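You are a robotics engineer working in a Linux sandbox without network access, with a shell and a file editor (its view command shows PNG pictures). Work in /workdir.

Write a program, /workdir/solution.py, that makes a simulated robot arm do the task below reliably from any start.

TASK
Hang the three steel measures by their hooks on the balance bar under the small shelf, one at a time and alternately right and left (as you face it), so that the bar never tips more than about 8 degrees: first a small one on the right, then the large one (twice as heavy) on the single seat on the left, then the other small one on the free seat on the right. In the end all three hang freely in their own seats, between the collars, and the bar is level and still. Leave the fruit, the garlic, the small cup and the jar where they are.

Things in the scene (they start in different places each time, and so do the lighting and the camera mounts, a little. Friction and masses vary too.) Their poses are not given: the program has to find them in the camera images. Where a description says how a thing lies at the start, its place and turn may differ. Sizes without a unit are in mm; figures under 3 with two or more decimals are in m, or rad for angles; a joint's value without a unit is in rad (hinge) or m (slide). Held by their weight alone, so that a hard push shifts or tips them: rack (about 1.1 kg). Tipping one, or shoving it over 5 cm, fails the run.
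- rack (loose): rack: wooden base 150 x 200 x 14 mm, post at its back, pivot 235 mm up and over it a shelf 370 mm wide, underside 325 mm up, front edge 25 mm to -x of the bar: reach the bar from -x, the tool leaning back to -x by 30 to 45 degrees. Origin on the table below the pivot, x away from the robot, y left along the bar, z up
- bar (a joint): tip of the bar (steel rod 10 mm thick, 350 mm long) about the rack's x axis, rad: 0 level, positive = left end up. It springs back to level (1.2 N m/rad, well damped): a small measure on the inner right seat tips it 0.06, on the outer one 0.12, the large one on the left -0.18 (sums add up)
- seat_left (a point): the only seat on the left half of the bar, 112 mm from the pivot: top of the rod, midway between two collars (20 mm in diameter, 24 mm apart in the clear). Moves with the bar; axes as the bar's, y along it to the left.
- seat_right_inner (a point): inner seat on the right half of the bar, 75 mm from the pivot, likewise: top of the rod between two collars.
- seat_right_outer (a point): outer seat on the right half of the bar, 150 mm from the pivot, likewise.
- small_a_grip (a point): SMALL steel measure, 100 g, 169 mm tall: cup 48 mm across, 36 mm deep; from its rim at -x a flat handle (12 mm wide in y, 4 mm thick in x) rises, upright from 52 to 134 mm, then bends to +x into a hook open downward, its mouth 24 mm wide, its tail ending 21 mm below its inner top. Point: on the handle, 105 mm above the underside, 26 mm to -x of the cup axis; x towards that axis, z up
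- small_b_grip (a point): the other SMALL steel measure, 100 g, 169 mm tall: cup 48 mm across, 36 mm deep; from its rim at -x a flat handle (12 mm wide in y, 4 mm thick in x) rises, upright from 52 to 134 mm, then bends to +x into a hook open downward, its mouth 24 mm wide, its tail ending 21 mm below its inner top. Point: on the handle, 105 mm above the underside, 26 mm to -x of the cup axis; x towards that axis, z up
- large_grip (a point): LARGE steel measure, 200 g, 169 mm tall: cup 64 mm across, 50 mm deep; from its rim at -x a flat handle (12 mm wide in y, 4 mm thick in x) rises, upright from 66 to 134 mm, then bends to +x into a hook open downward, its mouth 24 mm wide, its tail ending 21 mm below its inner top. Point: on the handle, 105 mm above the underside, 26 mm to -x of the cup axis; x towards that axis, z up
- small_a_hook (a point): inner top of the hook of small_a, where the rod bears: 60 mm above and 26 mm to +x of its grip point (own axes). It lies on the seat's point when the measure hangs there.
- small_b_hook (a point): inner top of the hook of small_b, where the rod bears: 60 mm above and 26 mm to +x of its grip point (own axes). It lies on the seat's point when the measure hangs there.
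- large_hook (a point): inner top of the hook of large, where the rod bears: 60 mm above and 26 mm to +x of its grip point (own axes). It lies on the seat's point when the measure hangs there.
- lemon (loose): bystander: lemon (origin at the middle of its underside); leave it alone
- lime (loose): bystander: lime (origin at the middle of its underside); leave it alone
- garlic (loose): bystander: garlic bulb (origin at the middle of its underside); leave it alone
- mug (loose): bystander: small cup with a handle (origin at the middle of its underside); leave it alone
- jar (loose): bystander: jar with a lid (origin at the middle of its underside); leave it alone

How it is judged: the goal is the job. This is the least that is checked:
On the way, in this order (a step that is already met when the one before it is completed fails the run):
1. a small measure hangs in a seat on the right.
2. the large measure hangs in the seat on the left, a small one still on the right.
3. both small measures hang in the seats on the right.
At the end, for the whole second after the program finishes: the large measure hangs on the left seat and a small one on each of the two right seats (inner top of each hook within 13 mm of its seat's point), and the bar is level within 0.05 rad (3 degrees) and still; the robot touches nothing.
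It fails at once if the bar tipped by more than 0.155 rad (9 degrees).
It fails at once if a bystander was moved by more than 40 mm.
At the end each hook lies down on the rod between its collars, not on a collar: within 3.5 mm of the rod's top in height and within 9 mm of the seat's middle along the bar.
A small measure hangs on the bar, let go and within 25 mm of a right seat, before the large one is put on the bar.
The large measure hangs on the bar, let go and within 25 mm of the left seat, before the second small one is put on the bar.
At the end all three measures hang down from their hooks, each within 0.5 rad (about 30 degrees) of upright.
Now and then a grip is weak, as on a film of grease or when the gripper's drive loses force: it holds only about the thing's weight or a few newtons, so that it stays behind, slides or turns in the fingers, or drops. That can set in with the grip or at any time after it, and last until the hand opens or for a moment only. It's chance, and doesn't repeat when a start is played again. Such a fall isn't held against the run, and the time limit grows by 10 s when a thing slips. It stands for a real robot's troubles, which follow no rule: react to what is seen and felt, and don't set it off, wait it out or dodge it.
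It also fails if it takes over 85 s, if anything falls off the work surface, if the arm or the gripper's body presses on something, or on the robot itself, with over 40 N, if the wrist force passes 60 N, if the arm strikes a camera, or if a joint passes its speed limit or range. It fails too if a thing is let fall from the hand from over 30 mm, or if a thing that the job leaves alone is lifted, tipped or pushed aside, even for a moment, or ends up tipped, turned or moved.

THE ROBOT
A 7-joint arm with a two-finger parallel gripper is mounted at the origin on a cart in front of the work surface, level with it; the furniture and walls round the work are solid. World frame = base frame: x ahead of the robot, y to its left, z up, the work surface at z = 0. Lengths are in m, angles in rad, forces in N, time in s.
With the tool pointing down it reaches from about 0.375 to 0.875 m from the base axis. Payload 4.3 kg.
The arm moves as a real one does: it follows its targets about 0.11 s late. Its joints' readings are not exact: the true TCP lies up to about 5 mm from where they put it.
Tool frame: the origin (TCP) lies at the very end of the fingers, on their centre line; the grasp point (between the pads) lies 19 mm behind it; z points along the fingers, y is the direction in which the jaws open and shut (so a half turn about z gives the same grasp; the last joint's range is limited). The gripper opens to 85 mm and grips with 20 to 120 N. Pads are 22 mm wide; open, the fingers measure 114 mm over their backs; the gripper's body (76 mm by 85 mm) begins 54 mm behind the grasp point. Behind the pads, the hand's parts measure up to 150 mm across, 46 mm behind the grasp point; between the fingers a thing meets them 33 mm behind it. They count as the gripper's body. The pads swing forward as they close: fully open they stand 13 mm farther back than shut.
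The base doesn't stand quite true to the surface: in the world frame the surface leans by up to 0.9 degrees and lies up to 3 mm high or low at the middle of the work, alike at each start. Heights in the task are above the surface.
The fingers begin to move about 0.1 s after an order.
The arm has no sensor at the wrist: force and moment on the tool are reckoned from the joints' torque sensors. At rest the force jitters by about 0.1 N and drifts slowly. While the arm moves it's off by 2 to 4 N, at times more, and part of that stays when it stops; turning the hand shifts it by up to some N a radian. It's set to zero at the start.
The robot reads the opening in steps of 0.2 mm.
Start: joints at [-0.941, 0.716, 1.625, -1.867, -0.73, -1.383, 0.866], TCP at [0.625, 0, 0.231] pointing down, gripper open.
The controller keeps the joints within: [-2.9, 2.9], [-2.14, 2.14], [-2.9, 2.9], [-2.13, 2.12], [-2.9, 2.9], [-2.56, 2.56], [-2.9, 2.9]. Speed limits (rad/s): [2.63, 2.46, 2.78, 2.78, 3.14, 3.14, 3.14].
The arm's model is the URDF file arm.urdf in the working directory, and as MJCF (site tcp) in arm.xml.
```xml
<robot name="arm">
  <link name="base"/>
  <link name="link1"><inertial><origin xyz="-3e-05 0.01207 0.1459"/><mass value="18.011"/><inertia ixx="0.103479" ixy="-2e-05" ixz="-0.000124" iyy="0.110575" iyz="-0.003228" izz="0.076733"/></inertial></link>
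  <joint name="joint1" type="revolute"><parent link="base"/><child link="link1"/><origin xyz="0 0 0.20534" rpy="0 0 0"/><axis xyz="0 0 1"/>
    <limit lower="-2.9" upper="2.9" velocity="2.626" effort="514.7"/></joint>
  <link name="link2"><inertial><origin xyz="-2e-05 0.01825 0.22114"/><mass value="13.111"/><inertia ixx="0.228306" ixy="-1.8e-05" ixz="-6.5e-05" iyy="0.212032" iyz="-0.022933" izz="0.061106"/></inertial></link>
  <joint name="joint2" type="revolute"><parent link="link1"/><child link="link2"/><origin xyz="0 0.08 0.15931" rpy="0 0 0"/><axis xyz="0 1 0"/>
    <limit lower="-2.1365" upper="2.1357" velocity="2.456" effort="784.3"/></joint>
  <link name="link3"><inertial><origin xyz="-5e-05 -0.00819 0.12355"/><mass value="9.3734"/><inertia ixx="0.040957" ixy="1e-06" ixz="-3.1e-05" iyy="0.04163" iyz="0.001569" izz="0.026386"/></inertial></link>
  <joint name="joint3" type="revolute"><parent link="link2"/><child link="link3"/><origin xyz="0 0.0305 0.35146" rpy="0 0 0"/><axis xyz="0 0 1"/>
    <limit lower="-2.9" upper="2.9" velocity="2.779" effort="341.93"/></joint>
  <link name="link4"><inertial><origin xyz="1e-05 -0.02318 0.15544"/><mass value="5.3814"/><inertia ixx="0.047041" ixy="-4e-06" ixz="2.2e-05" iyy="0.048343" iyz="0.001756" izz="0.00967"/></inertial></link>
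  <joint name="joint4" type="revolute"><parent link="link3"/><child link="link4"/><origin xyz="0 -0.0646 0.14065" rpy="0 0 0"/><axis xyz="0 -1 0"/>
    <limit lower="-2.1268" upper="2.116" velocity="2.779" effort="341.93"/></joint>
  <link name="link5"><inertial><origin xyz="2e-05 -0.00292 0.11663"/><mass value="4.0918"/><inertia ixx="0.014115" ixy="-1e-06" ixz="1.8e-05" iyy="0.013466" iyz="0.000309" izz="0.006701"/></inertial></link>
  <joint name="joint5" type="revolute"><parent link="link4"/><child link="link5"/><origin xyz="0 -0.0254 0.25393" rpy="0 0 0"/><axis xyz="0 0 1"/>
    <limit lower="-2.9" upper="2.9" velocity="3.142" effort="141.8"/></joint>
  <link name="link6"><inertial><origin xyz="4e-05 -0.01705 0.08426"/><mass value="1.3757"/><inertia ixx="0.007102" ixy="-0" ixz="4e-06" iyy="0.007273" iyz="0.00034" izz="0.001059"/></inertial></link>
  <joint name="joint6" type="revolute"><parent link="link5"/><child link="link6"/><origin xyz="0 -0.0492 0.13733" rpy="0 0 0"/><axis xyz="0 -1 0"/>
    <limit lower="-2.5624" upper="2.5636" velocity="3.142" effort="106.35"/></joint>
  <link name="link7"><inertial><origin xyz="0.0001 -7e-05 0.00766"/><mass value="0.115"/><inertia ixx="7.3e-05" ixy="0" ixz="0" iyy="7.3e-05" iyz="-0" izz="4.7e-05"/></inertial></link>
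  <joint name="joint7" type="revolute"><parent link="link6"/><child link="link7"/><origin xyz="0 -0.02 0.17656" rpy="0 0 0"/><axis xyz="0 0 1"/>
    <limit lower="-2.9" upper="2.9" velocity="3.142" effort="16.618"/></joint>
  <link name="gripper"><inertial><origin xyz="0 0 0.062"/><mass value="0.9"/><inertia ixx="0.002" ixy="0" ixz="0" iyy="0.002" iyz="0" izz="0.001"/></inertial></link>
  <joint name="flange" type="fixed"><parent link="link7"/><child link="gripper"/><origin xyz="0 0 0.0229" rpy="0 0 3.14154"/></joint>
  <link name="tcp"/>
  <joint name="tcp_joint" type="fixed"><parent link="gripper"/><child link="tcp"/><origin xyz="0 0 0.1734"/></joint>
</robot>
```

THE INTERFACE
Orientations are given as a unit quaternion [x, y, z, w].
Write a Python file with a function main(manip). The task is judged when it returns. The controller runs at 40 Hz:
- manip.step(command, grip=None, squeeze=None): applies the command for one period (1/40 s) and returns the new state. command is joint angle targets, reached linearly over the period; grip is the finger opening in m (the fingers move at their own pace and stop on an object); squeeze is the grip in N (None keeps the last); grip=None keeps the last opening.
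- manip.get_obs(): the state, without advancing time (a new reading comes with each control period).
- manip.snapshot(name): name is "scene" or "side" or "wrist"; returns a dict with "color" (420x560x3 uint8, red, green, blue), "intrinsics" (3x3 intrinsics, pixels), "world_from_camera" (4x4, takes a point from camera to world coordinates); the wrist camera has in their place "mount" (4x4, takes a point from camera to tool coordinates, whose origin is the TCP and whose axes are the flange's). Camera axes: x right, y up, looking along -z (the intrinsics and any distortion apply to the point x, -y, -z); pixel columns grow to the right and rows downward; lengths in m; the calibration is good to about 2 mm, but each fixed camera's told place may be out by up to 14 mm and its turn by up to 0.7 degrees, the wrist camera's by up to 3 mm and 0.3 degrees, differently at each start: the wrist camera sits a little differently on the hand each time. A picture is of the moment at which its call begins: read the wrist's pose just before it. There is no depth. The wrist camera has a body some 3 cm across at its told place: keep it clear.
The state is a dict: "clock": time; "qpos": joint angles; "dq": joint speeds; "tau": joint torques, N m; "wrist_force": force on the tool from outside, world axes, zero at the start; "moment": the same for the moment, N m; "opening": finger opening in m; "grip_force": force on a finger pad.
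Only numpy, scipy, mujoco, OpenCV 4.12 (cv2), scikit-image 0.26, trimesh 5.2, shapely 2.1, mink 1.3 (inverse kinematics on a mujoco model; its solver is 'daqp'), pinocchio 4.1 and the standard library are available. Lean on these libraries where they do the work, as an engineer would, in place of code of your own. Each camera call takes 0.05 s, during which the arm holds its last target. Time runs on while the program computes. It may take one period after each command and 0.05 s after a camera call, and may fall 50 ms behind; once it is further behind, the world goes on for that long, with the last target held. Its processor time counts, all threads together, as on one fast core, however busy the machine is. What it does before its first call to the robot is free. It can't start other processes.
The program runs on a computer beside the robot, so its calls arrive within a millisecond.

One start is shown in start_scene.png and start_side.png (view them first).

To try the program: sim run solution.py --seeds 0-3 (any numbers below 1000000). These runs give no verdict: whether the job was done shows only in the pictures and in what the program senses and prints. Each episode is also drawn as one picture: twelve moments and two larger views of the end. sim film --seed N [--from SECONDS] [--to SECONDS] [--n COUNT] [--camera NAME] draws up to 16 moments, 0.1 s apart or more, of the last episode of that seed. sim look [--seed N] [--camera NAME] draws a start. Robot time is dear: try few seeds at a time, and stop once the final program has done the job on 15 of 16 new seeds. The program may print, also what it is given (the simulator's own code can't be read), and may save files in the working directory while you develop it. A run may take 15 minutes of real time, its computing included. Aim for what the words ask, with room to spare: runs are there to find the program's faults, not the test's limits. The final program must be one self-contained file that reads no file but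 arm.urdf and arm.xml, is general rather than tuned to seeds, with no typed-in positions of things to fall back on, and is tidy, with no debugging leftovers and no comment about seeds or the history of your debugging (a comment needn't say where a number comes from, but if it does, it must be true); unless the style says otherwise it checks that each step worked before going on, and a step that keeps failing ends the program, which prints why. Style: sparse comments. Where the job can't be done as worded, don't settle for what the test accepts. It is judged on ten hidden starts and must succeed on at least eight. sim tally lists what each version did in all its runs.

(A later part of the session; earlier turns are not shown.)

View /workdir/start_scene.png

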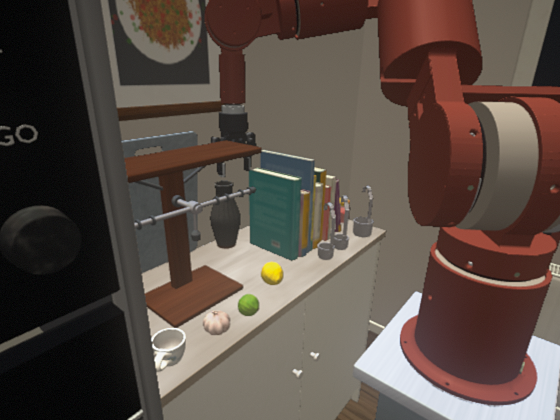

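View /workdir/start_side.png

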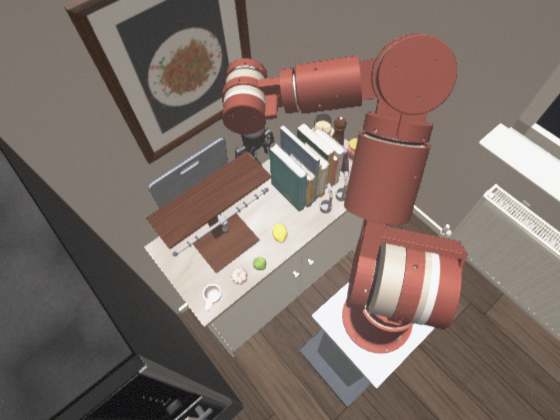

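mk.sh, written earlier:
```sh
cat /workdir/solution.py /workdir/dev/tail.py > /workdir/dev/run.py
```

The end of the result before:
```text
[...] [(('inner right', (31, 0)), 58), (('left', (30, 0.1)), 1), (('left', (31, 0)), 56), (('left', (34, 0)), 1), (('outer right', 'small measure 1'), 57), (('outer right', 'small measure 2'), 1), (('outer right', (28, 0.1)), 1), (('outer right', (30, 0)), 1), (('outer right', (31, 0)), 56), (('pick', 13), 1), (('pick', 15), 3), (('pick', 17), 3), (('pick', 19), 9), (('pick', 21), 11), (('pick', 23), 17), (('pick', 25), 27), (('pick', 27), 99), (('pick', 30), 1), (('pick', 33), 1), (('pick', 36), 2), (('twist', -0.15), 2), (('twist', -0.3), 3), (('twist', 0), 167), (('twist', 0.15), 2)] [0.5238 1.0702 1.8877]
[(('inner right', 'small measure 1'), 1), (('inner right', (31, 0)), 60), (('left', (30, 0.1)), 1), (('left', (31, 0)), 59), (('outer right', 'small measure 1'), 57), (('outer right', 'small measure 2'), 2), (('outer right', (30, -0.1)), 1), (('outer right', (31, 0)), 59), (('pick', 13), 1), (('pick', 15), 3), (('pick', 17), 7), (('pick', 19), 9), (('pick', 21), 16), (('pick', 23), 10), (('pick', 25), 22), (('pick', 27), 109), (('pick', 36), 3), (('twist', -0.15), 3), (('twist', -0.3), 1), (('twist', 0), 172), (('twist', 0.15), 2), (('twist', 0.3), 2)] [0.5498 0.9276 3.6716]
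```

```bash
cd /workdir; sed -i '/for _ in range(6):  # DEV/,+1d' solution.py; sh dev/mk.sh; cat > dev/go.sh <<'E'
cd /workdir; sim run dev/run.py --seeds $1 > dev/log_$1.txt 2>&1
grep -v -E "pads|base|lemon|  no |picks" dev/log_$1.txt | awk '/in hand/{ if ($4!=1 || $NF<0.62) print; next} {print}' | cut -c1-210
E
for s in 3 10 12 14; do sh dev/go.sh $s; done
```

```text
seed 3: ran (45.64 s, 1.47 s of it while the program computed)
  peaks (forces smoothed over 0.04 s; joint_speed as a share of its limit): {'wrist_N': 6.2, 'joint_speed': 0.58}
  printed:
      6.8 standing large measure [ 0.5373 -0.0044  0.0048 -0.4905] 0.59 0.19 0.27
      6.9 standing small measure 1 [ 0.4253 -0.2544  0.0069 -0.5751] 0.67 0.31 [ 0.4297 -0.3743  0.0066 -0.8641] 0.78 0.27
      9.0 bar [0.5445 0.2506 0.2415 0.0878 0.0068 0.019 ] 0.8376383763837638 rel [-0.0023 -0.0005  0.2413  0.0053 -0.0001  0.018 ]
      9.1 plan small measure 2 outer right pick (0, 25, 0) [ 0.21  1.15 -1.25 -2.06  1.8  -0.98  1.74] hang (31, 0) [ 0.93  0.93 -1.11 -1.93  1.63 -0.68  1.96]
      9.3 plan large measure left pick (0.15, 27, 0) [ 0.85  1.05 -1.08 -1.95  1.59 -0.59  2.34] hang (31, 0) [ 1.43  1.19 -1.3  -1.67  1.48 -0.79  2.62]
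      9.4 plan small measure 1 inner right pick (0, 27, 0) [ 0.05  1.22 -1.26 -1.9   1.78 -0.91  2.02] hang (31, 0) [ 1.14  0.89 -1.08 -1.88  1.42 -0.55  2.33]
      9.5 plan small measure 2 outer right pick (0, 25, 0) [ 0.21  1.15 -1.25 -2.06  1.8  -0.98  1.74] hang (31, 0) [ 0.93  0.93 -1.11 -1.93  1.63 -0.68  1.96]
     11.3 pregrasp [ 0.4264 -0.2554  0.0055 -0.5715 -0.0053 -0.0039] 0.84 rel [ 0.0014 -0.0003 -0.0014  0.0036  0.0001 -0.002 ]
     12.9 in hand 11 [-0.0001 -0.0008  0.0006  0.0164  0.0083 -0.0075] hook [0.0011 0.0003 0.0006] 0.76
     15.7 bar [0.5437 0.2508 0.2417 0.0861 0.0068 0.0168] 0.84 rel [-0.0008  0.0003  0.0002 -0.0017 -0.     -0.0022]
     20.4 bar [0.5432 0.2506 0.2419 0.0821 0.0073 0.1374] 0.79 rel [-0.0005 -0.0001  0.0003 -0.004  -0.     -0.002 ]
     20.4 hung outer right [-0.0001 -0.0052 -0.0004] [ 0.0065 -0.0054  0.0348] 0.7
     20.7 plan large measure left pick (0.15, 27, 0) [ 0.85  1.05 -1.08 -1.95  1.59 -0.59  2.34] hang (31, 0) [ 1.43  1.22 -1.32 -1.67  1.5  -0.81  2.62]
     22.4 pregrasp [ 0.5373 -0.0058  0.0042 -0.4929 -0.0005 -0.0045] 0.73 rel [ 0.0006 -0.0013 -0.0006 -0.0024  0.001  -0.0008]
     24.0 in hand 11 [-0.0002 -0.0011  0.0016  0.0033  0.0027 -0.0053] hook [ 0.0002 -0.0003  0.0016] 0.65
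     26.9 bar [0.543  0.2526 0.243  0.0794 0.0077 0.1356] 0.9 rel [-0.0001  0.0021  0.0008 -0.0028 -0.     -0.0018]
     31.6 bar [ 0.5435  0.252   0.2425  0.079   0.0077 -0.0375] 0.75 rel [ 0.0005 -0.0006 -0.0005 -0.0004  0.      0.01  ]
     31.6 hung left [ 0.0008 -0.     -0.0016] [ 0.0508 -0.0014 -0.0226] 0.8
     31.7 plan small measure 1 inner right pick (0, 27, 0) [ 0.05  1.22 -1.26 -1.9   1.78 -0.91  2.02] hang (31, 0) [ 1.15  0.9  -1.09 -1.88  1.41 -0.55  2.36]
     33.9 pregrasp [ 0.4299 -0.3756  0.0054 -0.8645 -0.0013 -0.003 ] 0.81 rel [ 0.0011 -0.0007 -0.0013 -0.0004  0.0035 -0.0015]
     35.5 in hand 11 [-0.0006 -0.0007  0.0012  0.0156  0.0084 -0.0061] hook [0.0007 0.0003 0.0012] 0.77
     38.7 bar [ 0.5425  0.2508  0.2422  0.0794  0.0077 -0.0341] 0.86 rel [-0.0011 -0.0011 -0.0003  0.0004 -0.      0.0035]
     43.1 bar [0.5423 0.251  0.2422 0.0764 0.0078 0.0166] 0.8 rel [-0.0002  0.0001 -0.0001 -0.003  -0.     -0.0106]
     43.1 hung inner right [ 0.0015 -0.0015 -0.0019] [-0.0227 -0.0051  0.0251] 0.79
     44.2 bar [0.5424 0.251  0.2422 0.0766 0.0078 0.0162] 0.77 rel [ 0.     -0.      0.      0.0002  0.     -0.0005]
    All three measures hang in their seats and the bar is level.
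     44.2 end
    low force []
    saved 3
seed 3 drawn, picture: /workdir/pics/film_10_3.png
1 run
seed 10: ran (48.21 s, 1.36 s of it while the program computed)
  peaks (forces smoothed over 0.04 s; joint_speed as a share of its limit): {'wrist_N': 12.78, 'joint_speed': 0.6}
  printed:
      6.8 standing large measure [ 0.4198 -0.2531  0.0043 -0.7801] 0.69 0.21 0.18
      6.9 standing small measure 1 [ 0.4276 -0.1368  0.0035 -0.7275] 0.68 0.29 [ 0.4053 -0.3612  0.0048 -0.633 ] 0.72 0.26
      9.1 bar [ 0.517   0.206   0.2402 -0.1126  0.0065  0.0155] 0.8256578947368421 rel [-0.0018 -0.0003  0.2415  0.0023 -0.      0.0145]
      9.2 plan small measure 2 outer right pick (0, 23, 0) [ 0.66  1.28 -1.35 -2.09  1.72 -0.92  2.35] hang (31, 0) [ 1.01  0.92 -1.17 -2.06  1.66 -0.61  2.08]
      9.3 plan large measure left pick (0, 27, 0.012) [ 2.01 -1.14 -1.36 -2.08  1.58  1.63  1.76] hang (31, 0) [ 0.6   0.43  0.09 -1.89  2.32  0.57  1.44]
      9.4 plan small measure 1 inner right pick (0, 27, 0) [-0.08  1.16 -1.22 -1.98  1.83 -1.03  1.6 ] hang (31, 0) [ 1.24  0.95 -1.18 -1.97  1.42 -0.54  2.53]
      9.5 plan small measure 2 outer right pick (0, 23, 0) [ 0.66  1.28 -1.35 -2.09  1.72 -0.92  2.35] hang (31, 0) [ 1.01  0.92 -1.17 -2.06  1.66 -0.61  2.08]
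     11.2 pregrasp [ 0.429  -0.1394  0.0023 -0.7342 -0.0014 -0.0007] 0.77 rel [ 0.0027 -0.001  -0.0013 -0.0067  0.0055  0.0042]
     12.8 in hand 11 [ 0.0001 -0.0008  0.0008  0.0255  0.0084 -0.0078] hook [0.0013 0.0004 0.0008] 0.74
     15.3 bar [ 0.5159  0.2057  0.2402 -0.1138  0.0065  0.0129] 0.86 rel [-0.001  -0.0004  0.     -0.0012 -0.     -0.0027]
     20.1 bar [ 0.5159  0.2055  0.24   -0.1162  0.0068  0.1348] 0.75 rel [-0.0001 -0.0002 -0.0001 -0.0024 -0.     -0.0007]
     20.1 hung outer right [-0.0001 -0.0054 -0.0004] [-0.0012 -0.0046  0.0382] 0.79
     20.3 plan large measure left pick (0, 27, 0.012) [ 2.01 -1.14 -1.36 -2.08  1.58  1.63  1.76] hang (31, 0) [ 0.6   0.43  0.09 -1.9   2.32  0.57  1.44]
     23.4 pregrasp [ 0.4144 -0.2527  0.0007 -0.7739 -0.0024 -0.0073] 0.69 rel [-0.0041 -0.0035 -0.0036  0.0063  0.0027 -0.0036]
     25.0 in hand 11 [ 0.0008 -0.0003 -0.0016  0.0132  0.0083 -0.01  ] hook [ 0.0021  0.0013 -0.0016] 0.71
     28.1 bar [ 0.5163  0.2058  0.2418 -0.1189  0.0072  0.1321] 0.9 rel [ 0.0004  0.0005  0.0017 -0.0027 -0.     -0.0027]
     33.2 bar [ 0.5169  0.205   0.2412 -0.1211  0.0071 -0.0499] 0.87 rel [ 0.0007 -0.0006 -0.0006 -0.0022  0.      0.0011]
     33.2 hung left [-0.0001 -0.0004 -0.0023] [ 0.0073 -0.0185 -0.0279] 0.82
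     33.4 plan small measure 1 inner right pick (0, 27, 0) [-0.08  1.16 -1.22 -1.98  1.83 -1.03  1.6 ] hang (31, 0) [ 1.25  0.96 -1.18 -1.97  1.41 -0.55  2.55]
     36.5 pregrasp [ 0.4063 -0.3646  0.0038 -0.6431  0.0001 -0.0058] 0.81 rel [ 0.0028 -0.0021 -0.001  -0.0101  0.0034 -0.0017]
     38.1 in hand 11 [-0.0005 -0.0007  0.0012  0.0151  0.0083 -0.0051] hook [0.0007 0.0001 0.0012] 0.77
     41.2 bar [ 0.5156  0.2061  0.2405 -0.1184  0.0072 -0.0457] 0.75 rel [-0.0014  0.001  -0.0006  0.0027 -0.      0.0042]
     45.7 bar [ 0.5151  0.206   0.2407 -0.119   0.0072  0.0102] 0.74 rel [-0.0005 -0.0002  0.0001 -0.0006 -0.     -0.0054]
     45.7 hung inner right [ 0.0005 -0.0009 -0.0008] [-0.0328 -0.0029  0.0131] 0.79
     46.8 bar [ 0.515   0.2061  0.2407 -0.121   0.0073  0.0072] 0.75 rel [-0.0002  0.0001  0.0001 -0.002  -0.     -0.003 ]
    All three measures hang in their seats and the bar is level.
     46.8 end
    low force []
    saved 4
seed 10 drawn, picture: /workdir/pics/film_11_10.png
1 run
seed 12: ran (49.94 s, 1.52 s of it while the program computed)
  peaks (forces smoothed over 0.04 s; joint_speed as a share of its limit): {'wrist_N': 12.44, 'joint_speed': 0.58}
  printed:
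      6.8 standing large measure [ 0.4186 -0.3711  0.0074 -0.6519] 0.76 0.13 0.28
      7.0 standing small measure 1 [ 0.4207 -0.1405  0.0065 -0.7992] 0.76 [ 0.4317 -0.282   0.0071 -0.9682] 0.76 0.24 0.21
      9.1 bar [0.526  0.3186 0.2412 0.1325 0.0059 0.02  ] 0.8373702422145328 rel [-0.0017 -0.0015  0.2418  0.0059 -0.0001  0.02  ]
      9.2 plan small measure 1 outer right pick (0, 23, 0) [ 0.68  1.3  -1.37 -2.09  1.7  -0.93  2.46] hang (31, 0) [ 1.08  0.89 -1.05 -1.91  1.54 -0.56  2.13]
      9.3 plan large measure left pick (0, 27, 0.012) [ 1.67 -1.19 -1.38 -1.93  1.55  1.41  1.18] hang (31, 0) [ 0.64  0.47  0.2  -1.82  2.31  0.57  1.31]
      9.4 plan small measure 2 inner right pick (0, 27, 0) [ 0.35  1.28 -1.32 -1.99  1.74 -0.85  2.36] hang (31, 0) [ 1.3   1.04 -1.21 -1.84  1.48 -0.67  2.44]
      9.6 plan small measure 1 outer right pick (0, 23, 0) [ 0.68  1.3  -1.37 -2.09  1.7  -0.93  2.46] hang (31, 0) [ 1.08  0.89 -1.05 -1.91  1.54 -0.56  2.13]
     11.4 pregrasp [ 0.4218 -0.1398  0.0052 -0.8069 -0.0062 -0.001 ] 0.77 rel [ 0.0003  0.0013 -0.0013 -0.0077  0.0029  0.0024]
     12.9 in hand 11 [ 0.     -0.0008  0.0005  0.0114  0.0084 -0.0078] hook [0.0013 0.0004 0.0005] 0.69
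     15.7 bar [0.525  0.3188 0.2414 0.1283 0.006  0.0163] 0.86 rel [-0.0009  0.0003  0.0002 -0.0042 -0.     -0.0037]
     20.4 bar [0.5245 0.3187 0.2418 0.1245 0.0065 0.1408] 0.76 rel [-0.0005  0.      0.0003 -0.0038  0.      0.0018]
     20.4 hung outer right [-0.     -0.0054 -0.0006] [ 0.0056 -0.0035  0.0396] 0.77
     20.5 plan large measure left pick (0, 27, 0.012) [ 1.67 -1.19 -1.38 -1.93  1.55  1.41  1.18] hang (31, 0) [ 0.64  0.47  0.2  -1.82  2.31  0.58  1.32]
     23.7 pregrasp [ 0.4146 -0.3672  0.0014 -0.6651 -0.0019 -0.0037] 0.73 rel [-0.0056  0.0007 -0.006  -0.0132  0.0039  0.0001]
    large measure: the planned grasp is out of reach; trying again
     23.7 mishap
     23.9 plan large measure left pick (0, 30, 0) [ 1.67 -1.2  -1.4  -2.    1.47  1.4   1.27] hang (31, 0) [ 0.66  0.48  0.18 -1.82  2.29  0.56  1.35]
     24.6 pregrasp [ 0.4149 -0.3675  0.0003 -0.6592  0.0031 -0.0049] 0.78 rel [ 0.0005  0.     -0.0011  0.006   0.005  -0.0012]
     26.1 in hand 11 [-0.0002 -0.0002  0.0002  0.0051  0.0073 -0.0092] hook [0.0009 0.0012 0.0001] 0.66
     29.7 bar [0.5269 0.3187 0.2458 0.1237 0.0066 0.1407] 0.59 rel [ 0.0023  0.0003  0.0041 -0.0009 -0.     -0.    ]
     34.9 bar [ 0.5253  0.3183  0.2425  0.1217  0.0065 -0.0337] 0.79 rel [-0.0016 -0.0001 -0.0034 -0.002   0.      0.0087]
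     34.9 hung left [-0.0001 -0.0013 -0.002 ] [-0.     -0.0246 -0.0181] 0.82
     35.0 plan small measure 2 inner right pick (0, 27, 0) [ 0.35  1.28 -1.32 -1.99  1.74 -0.85  2.36] hang (31, 0) [ 1.31  1.05 -1.23 -1.84  1.48 -0.69  2.45]
     38.4 pregrasp [ 0.4324 -0.2817  0.0055 -0.9643 -0.0042 -0.0017] 0.8 rel [ 0.0002  0.0007 -0.0017  0.0039  0.003   0.001 ]
     39.9 in hand 11 [-0.0002 -0.001   0.0009  0.025   0.0097 -0.0077] hook [0.0013 0.0002 0.0009] 0.74
     43.1 bar [ 0.5239  0.3193  0.2422  0.1239  0.0066 -0.0296] 0.83 rel [-0.0013  0.0012 -0.0002  0.0022 -0.      0.0041]
     47.4 bar [0.5246 0.3196 0.2435 0.1257 0.0066 0.0057] 0.57 rel [ 0.0007  0.0003  0.0013  0.0018  0.     -0.026 ]
     47.4 hung inner right [-0.0009 -0.0021 -0.0036] [-0.0352 -0.0133  0.0253] 0.8
     48.5 bar [0.5237 0.319  0.2423 0.1245 0.0066 0.0187] 0.8 rel [-0.0009 -0.0004 -0.0012 -0.0012  0.      0.013 ]
    All three measures hang in their seats and the bar is level.
     48.5 end
    low force []
    saved 5
seed 12 drawn, picture: /workdir/pics/film_12_12.png
1 run
seed 14: ran (49.45 s, 1.7 s of it while the program computed)
  peaks (forces smoothed over 0.04 s; joint_speed as a share of its limit): {'wrist_N': 10.79, 'joint_speed': 0.59}
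  printed:
      6.8 standing large measure [ 0.5033 -0.0054  0.0028 -0.9288] 0.65 0.20 0.14
      6.9 standing small measure 1 [ 0.4179 -0.2388  0.006  -1.1069] 0.73 [ 0.4134 -0.344   0.0059 -0.9606] 0.80 0.25 0.19
      9.1 bar [ 0.5579  0.2595  0.2413 -0.0263  0.006   0.0201] 0.7850467289719626 rel [-0.0018 -0.0015  0.2423  0.0051 -0.0001  0.0202]
      9.2 plan small measure 2 outer right pick (0, 27, 0) [ 0.52  1.39 -1.39 -2.01  1.68 -0.89  2.7 ] hang (31, 0) [ 1.02  0.92 -1.08 -1.93  1.53 -0.56  2.22]
      9.3 plan large measure left pick (0, 25, 0) [ 2.81 -1.2  -1.48 -1.8   1.65  1.9   2.37] hang (31, 0) [ 0.58  0.51  0.14 -1.78  2.32  0.58  1.36]
      9.4 plan small measure 1 inner right pick (0, 27, 0) [ 0.16  1.24 -1.28 -1.96  1.77 -0.87  2.17] hang (31, 0) [ 1.2   0.93 -1.07 -1.85  1.27 -0.5   2.65]
      9.5 plan small measure 2 outer right pick (0, 27, 0) [ 0.52  1.39 -1.39 -2.01  1.68 -0.89  2.7 ] hang (31, 0) [ 1.02  0.92 -1.08 -1.93  1.53 -0.56  2.22]
     11.3 pregrasp [ 0.4177 -0.2401  0.005  -1.1169 -0.002   0.    ] 0.82 rel [ 0.0011 -0.0008 -0.001  -0.0099  0.0032  0.0037]
     12.9 in hand 11 [ 0.0002 -0.0005  0.0007  0.0205  0.0087 -0.0067] hook [0.0015 0.0005 0.0007] 0.78
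     15.8 in hand 1 [-0.0005 -0.0002  0.      0.0161  0.0034 -0.0064] hook [0.     0.0008 0.    ] 0.39
     15.9 in hand 364 [-0.0074 -0.0002 -0.0073 -0.0175  0.0663  0.0017] hook [ 0.0027 -0.0006 -0.0076] 0.82
     15.9 bar [ 0.5571  0.2594  0.241  -0.0302  0.006   0.0144] 0.76 rel [-0.0008 -0.0001 -0.0003 -0.004  -0.     -0.0057]
     20.6 bar [ 0.5568  0.2593  0.2412 -0.0307  0.0061  0.1354] 0.77 rel [-0.0003 -0.0001  0.0002 -0.0005 -0.     -0.0016]
     20.6 hung outer right [ 0.0002 -0.0036 -0.0009] [-0.0437 -0.0004  0.0194] 0.8
     20.8 plan large measure left pick (0, 25, 0) [ 2.81 -1.2  -1.48 -1.8   1.65  1.9   2.37] hang (31, 0) [ 0.58  0.51  0.14 -1.78  2.32  0.58  1.36]
     24.1 pregrasp [ 0.4969 -0.0088 -0.0009 -0.8194  0.002  -0.0106] 0.73 rel [-0.0011 -0.0072 -0.0037  0.1093  0.0069 -0.0065]
     25.7 in hand 11 [ 0.0002  0.0002  0.0001  0.0287  0.0029 -0.0102] hook [0.0006 0.0018 0.0001] 0.76
     29.1 bar [ 0.5567  0.2594  0.2431 -0.0336  0.0065  0.1329] 0.85 rel [-0.0001  0.0004  0.0019 -0.0029 -0.     -0.0025]
     34.4 bar [ 0.5573  0.2588  0.2427 -0.0346  0.0065 -0.0398] 0.76 rel [ 0.0006 -0.0006 -0.0004 -0.001   0.      0.0104]
     34.4 hung left [ 0.0003 -0.0005 -0.0019] [ 0.0067  0.0072 -0.0246] 0.88
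     34.5 plan small measure 1 inner right pick (0, 27, 0) [ 0.16  1.24 -1.28 -1.96  1.77 -0.87  2.17] hang (31, 0) [ 1.21  0.93 -1.08 -1.85  1.27 -0.5   2.66]
     37.8 pregrasp [ 0.4133 -0.3462  0.0052 -0.9812 -0.0005 -0.002 ] 0.82 rel [ 0.0017 -0.0013 -0.0007 -0.0206  0.0035  0.0026]
     39.4 in hand 11 [-0.0003 -0.0005  0.0012  0.0187  0.0094 -0.0048] hook [0.0011 0.0002 0.0012] 0.78
     42.6 bar [ 0.5562  0.2598  0.2421 -0.033   0.0065 -0.0363] 0.72 rel [-0.0011  0.001  -0.0006  0.0016 -0.      0.0035]
     47.0 bar [ 0.5559  0.2597  0.2419 -0.0331  0.0065  0.0159] 0.79 rel [-0.0002 -0.0002 -0.0001 -0.0002 -0.     -0.0092]
     47.0 hung inner right [-0.     -0.0012 -0.0018] [-0.0395 -0.0334  0.0218] 0.84
     48.1 bar [ 0.5559  0.2598  0.2421 -0.0336  0.0065  0.0144] 0.77 rel [-0.0001  0.0001  0.0001 -0.0005 -0.     -0.0014]
    All three measures hang in their seats and the bar is level.
     48.1 end
    low force [[14.09, 14.17]]
    saved 6
seed 14 drawn, picture: /workdir/pics/film_13_14.png
1 run
```

```bash
cd /workdir && cat solution.py | head -520
```

```bash
cd /workdir && tail -n +521 solution.py; cat dev/mk.sh dev/go.sh dev/tail.py; sim tally
```

```text
"""Hang three steel measures on the balance bar: small right, large left, small right.

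Everything is located with the wrist camera, by fitting outlines to edges in its pictures. The hand
works with the camera on its underside, where it clears the shelf.
"""
from copy import copy
from itertools import islice, permutations, product

import cv2
import mink
import mujoco
import numpy as np
from scipy.interpolate import CubicSpline
from scipy.ndimage import gaussian_filter1d
from scipy.spatial.transform import Rotation, Slerp

cv2.setNumThreads(1)

DT = 0.025
PAD = 0.019
SPEED_LIMITS = np.array([2.63, 2.46, 2.78, 2.78, 3.14, 3.14, 3.14])
X, Y, Z = np.eye(3)
inv = np.linalg.inv


class Failure(Exception):
    pass


def pose(position=(0, 0, 0), yaw=0.0, pitch=0.0, roll=0.0):
    T = np.eye(4)
    T[:3, :3] = Rotation.from_euler("ZYX", [yaw, pitch, roll]).as_matrix()
    T[:3, 3] = position
    return T


def angles(T):
    """Yaw, pitch and roll."""
    return Rotation.from_matrix(T[:3, :3]).as_euler("ZYX")


def apply(T, points):
    return np.asarray(points) @ T[:3, :3].T + T[:3, 3]


def shifted(T, offset):
    T = T.copy()
    T[:3, 3] += offset
    return T


def hand_pose(grasp_point, yaw, lean):
    """TCP pose leaning back by `lean` degrees, with the camera on the underside."""
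    return pose(grasp_point, yaw, np.pi - np.radians(lean)) @ pose(PAD * Z)


# ---------------------------------------------------------------- shapes

PIVOT_HEIGHT, ROD_RADIUS, COLLAR_RADIUS, BAR_STIFFNESS = 0.235, 0.005, 0.010, 1.2
SEATS = {"outer right": -0.150, "inner right": -0.075, "left": 0.112}
COLLARS = np.array([seat + side for seat in SEATS.values() for side in (-0.014, 0.014)])
BASE_FRONT, BASE_BACK, BASE_SIDE, BASE_TOP = -0.035, 0.115, 0.100, 0.014
ARCH_CENTRE, ARCH_RADIUS = 0.153 * Z, 0.012
GRIP_POINT = np.array([-0.028, 0, 0.115])


def edges(points, along, brighter=0.0, weight=1.0):
    """Rows of point, direction of the edge, direction to its brighter side (zero if unknown), weight."""
    rows = np.empty((len(points), 10))
    rows[:, :3], rows[:, 3:6], rows[:, 6:9], rows[:, 9] = points, along, brighter, weight
    return rows


def line(a, b, count, **kind):
    a, b = np.array(a), np.array(b)
    return edges(a + np.outer((np.arange(count) + 0.5) / count, b - a), (b - a) / np.linalg.norm(b - a), **kind)


def arc(centre, radius, u, v, turns, outward=0, weight=1.0):
    cos, sin = np.cos(turns)[:, None], np.sin(turns)[:, None]
    out = cos * u + sin * v
    return edges(centre + radius * out, cos * v - sin * u, outward * out, weight)


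class Measure:
    """Origin in the middle of the cup's underside, handle at -x."""

    def __init__(self, name, radius, depth, mass):
        self.name, self.radius, self.depth, self.weight = name, radius, depth, 9.81 * mass
        self.foot = radius - 0.002
        self.pose = self.seat = None
        arch = [(-0.014 * np.cos(a), 0.153 + 0.014 * np.sin(a)) for a in np.linspace(0, np.pi, 9)]
        spine = np.array([(0.001 - radius, depth), (-0.026, depth + 0.016), (-0.026, 0.134), (-0.014, 0.148), *arch])
        self.spine = np.insert(spine, 1, 0.0, axis=1)
        self.strip = np.vstack([line(a, b, max(1, round(np.linalg.norm(b - a) / 0.003)))
                                for a, b in zip(self.spine, self.spine[1:])])
        self.strip_normal = np.cross(self.strip[:, 3:6], Y)
        self.bend = line((-0.0278, -0.005, 0.135), (-0.0278, 0.005, 0.135), 10, brighter=Z + X)

    def handle_outline(self, eye):
        front = np.sign(np.sum(self.strip_normal * (eye - self.strip[:, :3]), axis=1))[:, None]
        sides = [self.strip.copy(), self.strip.copy()]
        for side, rows in zip((-1, 1), sides):
            rows[:, :3] += side * 0.006 * Y + self.strip_normal * front * (-0.002 if side * eye[1] > 0.006 else 0.002)
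        return np.vstack([*sides, self.bend])

    def outline(self, eye):
        near = np.arctan2(eye[1], eye[0])
        half = near + np.linspace(-1.35, 1.35, 18)
        r, rim = self.radius, self.depth * Z
        parts = [self.handle_outline(eye), arc(rim, r, X, Y, half, -1), arc(rim, r - 0.002, X, Y, half + np.pi, 1),
                 arc(rim, r, X, Y, half + np.pi, weight=0.5)]
        reach = r + (r - self.foot) * (eye[2] / self.depth - 1)
        if np.hypot(*eye[:2]) > 1.2 * abs(reach):
            graze = np.arccos(reach / np.hypot(*eye[:2]))
            parts.append(arc(0.003 * Z, self.foot, X, Y, near + graze * np.linspace(-0.95, 0.95, 20)))
            for a in (near - graze, near + graze):
                out = np.array([np.cos(a), np.sin(a), 0])
                parts.append(line(self.foot * out + 0.003 * Z, r * out + rim, 7))
        return np.vstack(parts)

    def hulls(self):
        ring = arc(0 * Z, self.radius, X, Y, np.linspace(0, 6, 16))[:, :3]
        return [np.vstack([ring, ring + self.depth * Z]), np.vstack([self.spine - 0.007 * Y, self.spine + 0.007 * Y])]


def base_outline(eye):
    parts = [line((BASE_FRONT, -BASE_SIDE, 0), (BASE_FRONT, BASE_SIDE, 0), 24, brighter=-X),
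             line((BASE_BACK, -BASE_SIDE, BASE_TOP), (BASE_BACK, BASE_SIDE, BASE_TOP), 24, brighter=X)]
    for side in (-1, 1):
        y, z = side * BASE_SIDE, 0 if side * eye[1] > BASE_SIDE else BASE_TOP
        parts.append(line((BASE_FRONT, y, z), (BASE_BACK, y, z), 14, brighter=side * Y))
    return np.vstack(parts)


def bar_outline(eye):
    """Edges of the rod and its dark collars; origin at the pivot."""
    toward = eye * (1, 0, 1) / np.hypot(eye[0], eye[2])
    across = np.cross(Y, toward)
    parts = []
    for side in (-1, 1):
        rod = line(-0.166 * Y + side * ROD_RADIUS * across, 0.166 * Y + side * ROD_RADIUS * across, 70)
        parts.append(rod[(np.abs(rod[:, 1]) > 0.02) & (np.abs(rod[:, 1, None] - COLLARS).min(axis=1) > 0.006)])
    for y, side in product(COLLARS, (-1, 1)):
        face = y + side * 0.002
        radius = ROD_RADIUS if side * (eye[1] - face) > 0 else COLLAR_RADIUS
        rows = arc(face * Y, radius, toward, across, np.linspace(-0.6, 0.6, 5) * ROD_RADIUS / radius, weight=2)
        rows[:, 6:9] = side * Y
        parts.append(rows)
    return np.vstack(parts)


# ---------------------------------------------------------------- vision

# One finger as the camera sees it, in the tool frame, with y counted from the pad's face.
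FINGER_OUTLINE = np.array([(0.018, -0.02, -0.1), (0.018, -0.02, -0.08), (0.018, 0.0, -0.08), (0.012, 0.0, -0.04),
                           (0.012, 0.0, -0.002), (0.012, 0.012, -0.002), (0.014, 0.018, -0.028),
                           (0.018, 0.036, -0.042), (0.018, 0.062, -0.085), (0.018, 0.062, -0.1)])


class View:
    """A wrist picture with the pose it was taken from."""

    def __init__(self, shot, tcp, opening, offset):
        self.tcp, self.K = tcp, np.array(shot["intrinsics"])
        self.camera = tcp @ shifted(np.array(shot["mount"]), offset * Y) @ np.diag([1.0, -1, -1, 1])
        self.eye = self.camera[:3, 3]
        self.image = cv2.GaussianBlur(np.float32(shot["color"]), (0, 0), 0.7)
        self.free = np.zeros(self.image.shape[:2], np.uint8)
        self.free[3:-3, 3:-3] = 1
        for side in (-1, 1):
            finger = (FINGER_OUTLINE + opening / 2 * Y) * (1, side, 1)
            cv2.fillPoly(self.free, [np.int32(self.project(apply(tcp, finger)))], 0)

    def project(self, points):
        c = (points - self.eye) @ self.camera[:3, :3]
        return c[..., :2] / np.maximum(c[..., 2:], 1e-3) * self.K[0, 0] + self.K[:2, 2]

    def without(self, measure, T):
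        """The same view with a measure blanked out."""
        view = copy(self)
        view.free = self.free.copy()
        for hull in measure.hulls():
            polygon = cv2.convexHull(np.int32(self.project(apply(T, hull))))
            cv2.fillConvexPoly(view.free, polygon, 0)
            cv2.polylines(view.free, [polygon], True, 0, 5)
        return view

    def plan(self, image, xs, ys, z):
        """The image resampled on a level grid at height z."""
        grid = np.stack(np.broadcast_arrays(xs[:, None], ys[None], z), axis=-1)
        return cv2.remap(image, np.float32(self.project(grid)), None, cv2.INTER_LINEAR)

    def profiles(self, outline, T, reach):
        """For the outline's visible rows: pixel, normal, and edge strength along the normal."""
        rows = outline(apply(inv(T), self.eye))
        points = apply(T, rows[:, :3])
        pixels = self.project(points)
        keep = cv2.remap(self.free, np.float32(pixels[None]), None, cv2.INTER_NEAREST)[0] > 0
        rows, points, pixels = rows[keep], points[keep], pixels[keep]
        if not keep.any():
            return rows, pixels, pixels, np.zeros((0, 4 * reach + 3))
        along = self.project(points + 1e-3 * rows[:, 3:6] @ T[:3, :3].T) - pixels
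        normals = along[:, ::-1] * (1, -1) / (np.linalg.norm(along, axis=1, keepdims=True) + 1e-9)
        brighter = self.project(points + 1e-3 * rows[:, 6:9] @ T[:3, :3].T) - pixels
        polarity = np.sum(brighter * normals, axis=1, keepdims=True) * rows[:, 6:9].any(axis=1, keepdims=True)
        offsets = np.arange(-2 * reach - 2, 2 * reach + 3) / 2
        probes = np.float32(pixels[:, None] + offsets[:, None] * normals[:, None])
        colours = cv2.remap(self.image, probes, None, cv2.INTER_LINEAR)
        slope = colours[:, 2:] - colours[:, :-2]
        strength = np.sqrt(np.mean(slope ** 2, axis=2))
        return rows, pixels, normals, np.where(polarity * slope.sum(axis=2) < 0, 0, strength)

    def match(self, outline, T, reach):
        """Rows that have an edge within `reach` pixels, its pixel, normal and offset, and the count in sight."""
        rows, pixels, normals, strength = self.profiles(outline, T, reach)
        offsets = np.arange(-2 * reach, 2 * reach + 1) / 2
        before, middle, after = strength[:, :-2], strength[:, 1:-1], strength[:, 2:]
        merit = np.where((middle > before) & (middle >= after) & (middle > 3), middle / (middle + 12), 0)
        merit = merit * np.exp(-0.5 * (offsets / reach) ** 2)
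        best = np.arange(len(rows)), merit.argmax(axis=1)
        shift = offsets[best[1]] + 0.25 * (before - after)[best] / ((before - 2 * middle + after)[best] - 1e-6)
        found = merit[best] > 0
        return rows[found], (pixels + shift[:, None] * normals)[found], normals[found], shift[found], len(rows)


def ranked(views, outline, guesses, reach=1):
    """The guessed poses, the best supported by edges first."""
    def support(T):
        strength = np.concatenate([view.profiles(outline, T, reach)[3].max(axis=1) for view in views])
        return np.sum(strength / (strength + 10)) / (len(strength) + 20)

    return sorted(guesses, key=support, reverse=True)


def fit(views, outline, start, spread, reaches=(4, 3, 2, 2), about=0 * Z):
    """Fit a pose to picture edges; returns it with the share of the visible outline that lies on an edge.

    `spread` is the prior's standard deviation for shifts along, and turns about, the thing's own axes.
    """
    spread, p = np.array(spread), np.zeros(6)

    def place(p):
        T = np.eye(4)
        T[:3, :3] = cv2.Rodrigues(p[3:])[0]
        T[:3, 3] = p[:3] + about - T[:3, :3] @ about
        return start @ T

    def misfit(p, matches):
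        T = place(p)
        return np.concatenate([np.sum((view.project(apply(T, rows[:, :3])) - pixels) * normals, axis=1)
                               for view, (rows, pixels, normals, _, _) in zip(views, matches)])

    for reach in reaches:
        matches = [view.match(outline, place(p), reach) for view in views]
        trust = 0.3 * np.concatenate([rows[:, 9] for rows, *_ in matches])
        error = misfit(p, matches)
        J = np.column_stack([(misfit(p + 1e-5 * e, matches) - error) / 1e-5 for e in np.eye(6)])
        step = np.zeros(6)
        for _ in range(4):
            Jw = J.T * trust / (1 + ((error + J @ step) / (0.3 * reach)) ** 2)
            step = -np.linalg.solve(Jw @ J + np.diag(spread ** -2), Jw @ error + p / spread ** 2)
        p = p + step
    matches = [view.match(outline, place(p), 2) for view in views]
    on_edge = sum(np.sum(np.abs(shift) < 1) for *_, shift, _ in matches)
    return place(p), on_edge / max(sum(count for *_, count in matches), 60)


def search(views, outline, guesses, spread, about=0 * Z, keep=4):
    """Best fit among those started from the most promising guesses."""
    fits = [fit(views, outline, T, spread, (6, 4, 3, 2, 2), about) for T in ranked(views, outline, guesses, 2)[:keep]]
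    return max(fits, key=lambda result: result[1])


def find_camera_offset(view, opening):
    """How far along the jaws' axis the camera sits from its told place, judged by the two pads."""
    def pads(_):
        y = opening / 2 + 0.0015
        return np.vstack([line((0.011, s * y, -0.036), (0.011, s * y, -0.016), 30, brighter=s * Y) for s in (-1, 1)])

    view = copy(view)
    view.free = np.ones_like(view.free)
    guesses = [view.tcp @ pose(dy * Y) for dy in np.arange(-0.005, 0.0051, 0.0005)]
    seen, share = search([view], pads, guesses, (0.002, 0.003, 0.003, 0.005, 0.005, 0.005))
    log("pads", desc(inv(view.tcp) @ seen), share); draw(view, [(pads, seen)])  # DEV
    return -(inv(view.tcp) @ seen)[1, 3] if share > 0.7 else 0.0


def rim_votes(views, xs, ys, measure):
    """Map of how well a circle of the cup's radius, at the height of its rim, follows edges."""
    cell = xs[1] - xs[0]
    half = int(measure.radius / cell) + 4
    dx, dy = np.mgrid[-half:half + 1, -half:half + 1] * cell
    ring = np.exp(-0.5 * ((np.hypot(dx, dy) - measure.radius + 0.001) / 0.0015) ** 2)
    ring, angle = ring / ring.sum(), 2 * np.arctan2(dy, dx)
    field, sight = 0, 0.5
    for view in views:
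        gx, gy = np.gradient(view.plan(view.image, xs, ys, measure.depth).mean(axis=2))
        free = view.plan(view.free, xs, ys, measure.depth)
        field = field + free * np.array([gx ** 2 - gy ** 2, 2 * gx * gy]) / (gx ** 2 + gy ** 2 + 30)
        sight = sight + free
    return sum(cv2.filter2D(part / sight, -1, ring * wave(angle)) for part, wave in zip(field, (np.cos, np.sin)))


def find_standing(views, measure, count, taken):
    """Poses of up to `count` upright measures of one size, away from the places `taken`."""
    xs, ys = np.arange(0.34, 0.60, 0.002), np.arange(-0.47, 0.2, 0.002)
    votes = rim_votes(views, xs, ys, measure)
    for place in taken:
        votes[np.hypot(xs[:, None] - place[0], ys - place[1]) < 0.045] = -1
    found = []
    for _ in range(count + 2):
        i, j = np.unravel_index(votes.argmax(), votes.shape)
        votes[np.hypot(xs[:, None] - xs[i], ys - ys[j]) < 0.04] = -1
        guess = ranked(views, measure.handle_outline,
                       [pose((xs[i], ys[j], 0), yaw) for yaw in np.arange(-np.pi, np.pi, 0.14)])[0]
        found.append(fit(views, measure.outline, guess, (0.01, 0.01, 0.005, 0.012, 0.012, 0.2), (5, 4, 3, 2, 2)))
    log("standing", measure.name, *[f"{desc(T)[:4]} {s:.2f}" if s > .4 else f"{s:.2f}" for T, s in found])  # DEV
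    return [T for T, share in sorted(found, key=lambda f: -f[1])[:count] if share > 0.5]


def find_in_hand(view, measure, grip, slides, shifts=(0,), turns=(0,)):
    """The measure's pose in the tool frame, sought along its handle, across the pads and turned between them."""
    guesses = [view.tcp @ grip @ pose(GRIP_POINT, pitch=turn) @ pose(shift * Y - slide * Z - GRIP_POINT)
               for slide, shift, turn in product(slides, shifts, turns)]
    seen, share = search([view], measure.outline, guesses, (0.002, 0.002, 0.003, 0.015, 0.03, 0.06), GRIP_POINT)
    d = inv(grip) @ inv(view.tcp) @ seen; log("in hand", len(guesses), desc(d), "hook", apply(d, ARCH_CENTRE) - ARCH_CENTRE, round(share, 2)); draw(view, [(measure.outline, seen)])  # DEV
    return inv(view.tcp) @ seen, share


def find_lemon(view):
    """Middle of the lemon, the one bystander that a measure may have to back out past."""
    xs, ys = np.arange(0.35, 0.58, 0.002), np.arange(-0.06, 0.2, 0.002)
    red, green, blue = np.moveaxis(view.plan(view.image, xs, ys, 0.03), 2, 0)
    yellow = (green > 0.75 * red) & (red > green) & (blue < 0.55 * green) & (view.plan(view.free, xs, ys, 0.03) > 0)
    i, j = np.nonzero(yellow)
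    return (np.median(xs[i]), np.median(ys[j]), 0.026) if len(i) > 200 else None


def find_rack(views):
    """Pose of the rack from its dark wooden base."""
    xs, ys = np.arange(0.38, 0.68, 0.002), np.arange(0.0, 0.46, 0.002)
    red, green, blue = np.moveaxis(views[0].plan(views[0].image, xs, ys, BASE_TOP / 2), 2, 0)
    wood = np.float32((red > 1.35 * green) & (red > 1.5 * blue) & (green < 110))
    dx, dy = np.mgrid[-60:61, -60:61] * 0.002
    peaks = []
    for yaw in np.arange(-0.36, 0.37, 0.04):
        u, v = dx * np.cos(yaw) + dy * np.sin(yaw) - BASE_FRONT, np.abs(dy * np.cos(yaw) - dx * np.sin(yaw))
        inside = (u > 0) & (u < 0.08) & (v < BASE_SIDE)
        around = (u > -0.015) & (u < 0.08) & (v < BASE_SIDE + 0.015) & ~inside
        votes = cv2.filter2D(wood, -1, np.float32(inside / inside.sum() - around / around.sum()))
        i, j = np.unravel_index(votes.argmax(), votes.shape)
        peaks.append((votes[i, j], xs[i], ys[j], yaw))
    _, x, y, yaw = max(peaks)
    return fit(views, base_outline, pose((x, y, 0), yaw), (0.02, 0.02, 0.005, 0.008, 0.008, 0.05), (9, 6, 4, 2, 2))


def find_bar(views, expected, spread):
    offsets = product(np.arange(-0.012, 0.0121, 0.002), (-0.02, 0, 0.02))
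    guess = ranked(views, bar_outline, [expected @ pose(dz * Z, roll=roll) for dz, roll in offsets])[0]
    guess = ranked(views, bar_outline, [guess @ pose(dy * Y) for dy in np.arange(-0.008, 0.0081, 0.001)])[0]
    return fit(views, bar_outline, guess, spread, (4, 3, 3, 2, 2))


# ---------------------------------------------------------------- kinematics and clearance

BASE_CAPSULES = {
    "pedestal": ("world", (0, 0, 0, 0, 0, 0.26), 0.095),
    "shoulder": ("link2", (0, -0.15, 0, 0, -0.01, 0), 0.12),
    "yoke_front": ("link2", (0.08, -0.19, 0.09, 0.08, 0.03, 0.09), 0.04),
    "yoke_back": ("link2", (-0.08, -0.19, 0.09, -0.08, 0.03, 0.09), 0.04),
}
ARM_CAPSULES = {
    "upper_arm": ("link2", (0, 0.0305, 0.12, 0, 0.0305, 0.41), 0.085),
    "elbow": ("link3", (0, -0.05, 0.1407, 0, 0.05, 0.1407), 0.092),
    "forearm": ("link4", (0, -0.0254, 0.05, 0, -0.0254, 0.31), 0.058),
    "wrist": ("link5", (0, -0.04, 0.137, 0, 0.04, 0.137), 0.066),
}
HAND_CAPSULES = {
    "tube": ("link6", (0, -0.02, 0.04, 0, -0.02, 0.2), 0.033),
    "palm": ("gripper", (0, 0, 0.01, 0, 0, 0.065), 0.04),
    "knuckles": ("gripper", (0, -0.054, 0.081, 0, 0.054, 0.081), 0.015),
    "links": ("gripper", (0, -0.036, 0.115, 0, 0.036, 0.115), 0.019),
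    "fingers": ("gripper", (0, -0.022, 0.143, 0, 0.022, 0.143), 0.013),
    "tips": ("gripper", (0, -0.016, 0.163, 0, 0.016, 0.163), 0.012),
    "camera": ("gripper", (0.0695, 0.0115, 0.025, 0.0695, 0.0115, 0.03), 0.022),
}
FURNITURE = {
    "wall": ((0.73, -1.5, -0.9), (0.9, 1.5, 2.0)),
    "fridge": ((0.08, 0.53, -0.9), (0.75, 1.15, 0.9)),
    "books": ((0.468, -0.345, 0.0), (0.66, -0.069, 0.245)),
    "tall_books": ((0.468, -0.25, 0.0), (0.66, -0.12, 0.285)),
}
RACK_BOXES = {
    "shelf": ((-0.025, -0.185, 0.09), (0.1, 0.185, 0.106)),
    "post": ((0.05, -0.025, -0.235), (0.1, 0.025, 0.09)),
}
BAR_CAPSULES = [((0, -0.175, 0, 0, 0.175, 0), 0.01), ((-0.008, 0, 0, -0.008, 0, -0.065), 0.014)]
ARM_BIT, HAND_BIT = 1, 2
FAR = pose(50 * Z)


def add_capsule(body, ends, radius, **options):
    body.add_geom(type=mujoco.mjtGeom.mjGEOM_CAPSULE, fromto=ends, size=(radius, 0, 0), margin=0.02, **options)


def add_box(body, low, high, **options):
    low, high = np.array(low), np.array(high)
    body.add_geom(type=mujoco.mjtGeom.mjGEOM_BOX, pos=(low + high) / 2, size=(high - low) / 2, **options)


def add_measure(body, measure, **options):
    r = measure.depth / 2
    for a in np.arange(3) * np.pi / 3:
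        x, y = (measure.radius - 0.85 * r) * np.array([np.cos(a), np.sin(a)])
        add_capsule(body, (x, y, r, -x, -y, r), r, **options)
    add_capsule(body, (-0.026, 0, measure.depth, -0.026, 0, 0.134), 0.007, **options)
    add_capsule(body, (0, 0, 0.15, 0, 0, 0.153), 0.018, **options)


class Planner:
    def __init__(self, measures):
        spec = mujoco.MjSpec.from_file("arm.xml")
        obstacle = dict(contype=0, conaffinity=ARM_BIT | HAND_BIT)
        for capsules, contype, conaffinity in ((BASE_CAPSULES, 0, HAND_BIT), (ARM_CAPSULES, ARM_BIT, 0),
                                               (HAND_CAPSULES, HAND_BIT, 0)):
            for name, (body, ends, radius) in capsules.items():
                add_capsule(spec.body(body), ends, radius, name=name, contype=contype, conaffinity=conaffinity)
        for name, corners in FURNITURE.items():
            add_box(spec.worldbody, *corners, name=name, **obstacle)
        rack, bar = (spec.worldbody.add_body(name=name, mocap=True, pos=FAR[:3, 3]) for name in ("rack", "bar"))
        for name, radius in (("scene camera", 0.05), ("lemon", 0.04)):
            body = spec.worldbody.add_body(name=name, mocap=True, pos=FAR[:3, 3])
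            body.add_geom(name=name, size=(radius, 0, 0), **obstacle)
        for corners in RACK_BOXES.values():
            add_box(rack, *corners, **obstacle)
        for ends, radius in BAR_CAPSULES:
            add_capsule(bar, ends, radius, **obstacle)
        for measure in measures:
            add_measure(spec.worldbody.add_body(name=measure.name, mocap=True, pos=FAR[:3, 3]), measure, **obstacle)
            held = spec.body("gripper").add_body(name="held " + measure.name, pos=FAR[:3, 3])
            add_measure(held, measure, contype=HAND_BIT, conaffinity=0, density=1)
        self.measures = measures
        self.model = spec.compile()
        self.config = mink.Configuration(self.model)
        self.data = self.config.data
        self.tool = mink.FrameTask("tcp", "site", 1.0, 0.3, lm_damping=0.02)
        self.posture = mink.PostureTask(self.model, 0.003)
        self.limits = [
            mink.ConfigurationLimit(self.model, gain=1.0, min_distance_from_limits=0.025),
            mink.CollisionAvoidanceLimit(self.model, [(list(ARM_CAPSULES), ["fridge", "scene camera"])], gain=1.0,
                                         minimum_distance_from_collisions=0.012, collision_detection_distance=0.25),
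        ]

    def put(self, name, T):
        index = self.model.body(name).mocapid[0]
        self.data.mocap_pos[index] = T[:3, 3]
        mujoco.mju_mat2Quat(self.data.mocap_quat[index], T[:3, :3].ravel())

    def clearance(self, path, target=None, grip=None):
        """Least gap along a path. The `target` measure is no obstacle; with a `grip` it rides in the hand."""
        for measure in self.measures:
            self.put(measure.name, FAR if measure is target or measure.pose is None else measure.pose)
            T = pose(self.model.site("tcp").pos) @ (grip if measure is target and grip is not None else FAR)
            body = self.model.body("held " + measure.name)
            body.pos = T[:3, 3]
            mujoco.mju_mat2Quat(body.quat, T[:3, :3].ravel())
        gap = 0.02
        for q in path:
            self.fk(q)
            mujoco.mj_collision(self.model, self.data)
            for c in self.data.contact:  # DEV
                if c.dist < gap: self.why = (round(c.dist, 4), [self.model.geom(g).name or self.model.body(self.model.geom_bodyid[g]).name for g in c.geom])  # DEV
            gap = self.data.contact.dist.min(initial=gap)
        return gap

    def fk(self, q):
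        self.data.qpos[:] = q
        mujoco.mj_kinematics(self.model, self.data)
        T = np.eye(4)
        T[:3, :3], T[:3, 3] = self.data.site_xmat[0].reshape(3, 3), self.data.site_xpos[0]
        return T

    def approach(self, T, near, turn_cost, stiffness, steps):
        self.tool.set_target(mink.SE3.from_matrix(T))
        self.tool.set_orientation_cost(turn_cost)
        self.posture.set_target(near)
        self.posture.set_cost(stiffness)
        self.config.update(near)
        for _ in range(steps):
            try:
                dq = mink.solve_ik(self.config, [self.tool, self.posture], 1.0, "daqp", 1e-5, limits=self.limits)
            except mink.NoSolutionFound:
                break
            size = np.abs(dq).max()
            self.config.integrate_inplace(dq, min(1.0, 0.4 / (size + 1e-9)))
            if size < 2e-3:
                break
        return self.config.q

    def ik(self, T, near):
        q = self.approach(T, np.array(near), 0.3, 0.003, 20)
        error = self.tool.compute_error(self.config)
        return q if np.linalg.norm(error[:3]) < 4e-4 and np.linalg.norm(error[3:]) < 3e-3 else None

    def trace(self, q, poses, spacing=0.008):
        """Joint path from q in straight lines through the poses, or None if the arm can't follow."""
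        path = [q]
        for T1 in poses:
            T0 = self.fk(path[-1])
            count = max(2, int(np.ceil(np.linalg.norm((T1 - T0)[:3, 3]) / spacing)))
            for T in between(T0, T1, np.arange(1, count + 1) / count):
                q = self.ik(T, path[-1])
                if q is None or np.abs(q - path[-1]).max() > 0.25:
                    return None
                path.append(q)
        return np.array(path)

    def sweep(self, q0, q1, via=(), turn_cost=0.1, elbow_up=0.0, count=24):
        """Joint path from q0 to q1 whose TCP passes near the via points."""
```

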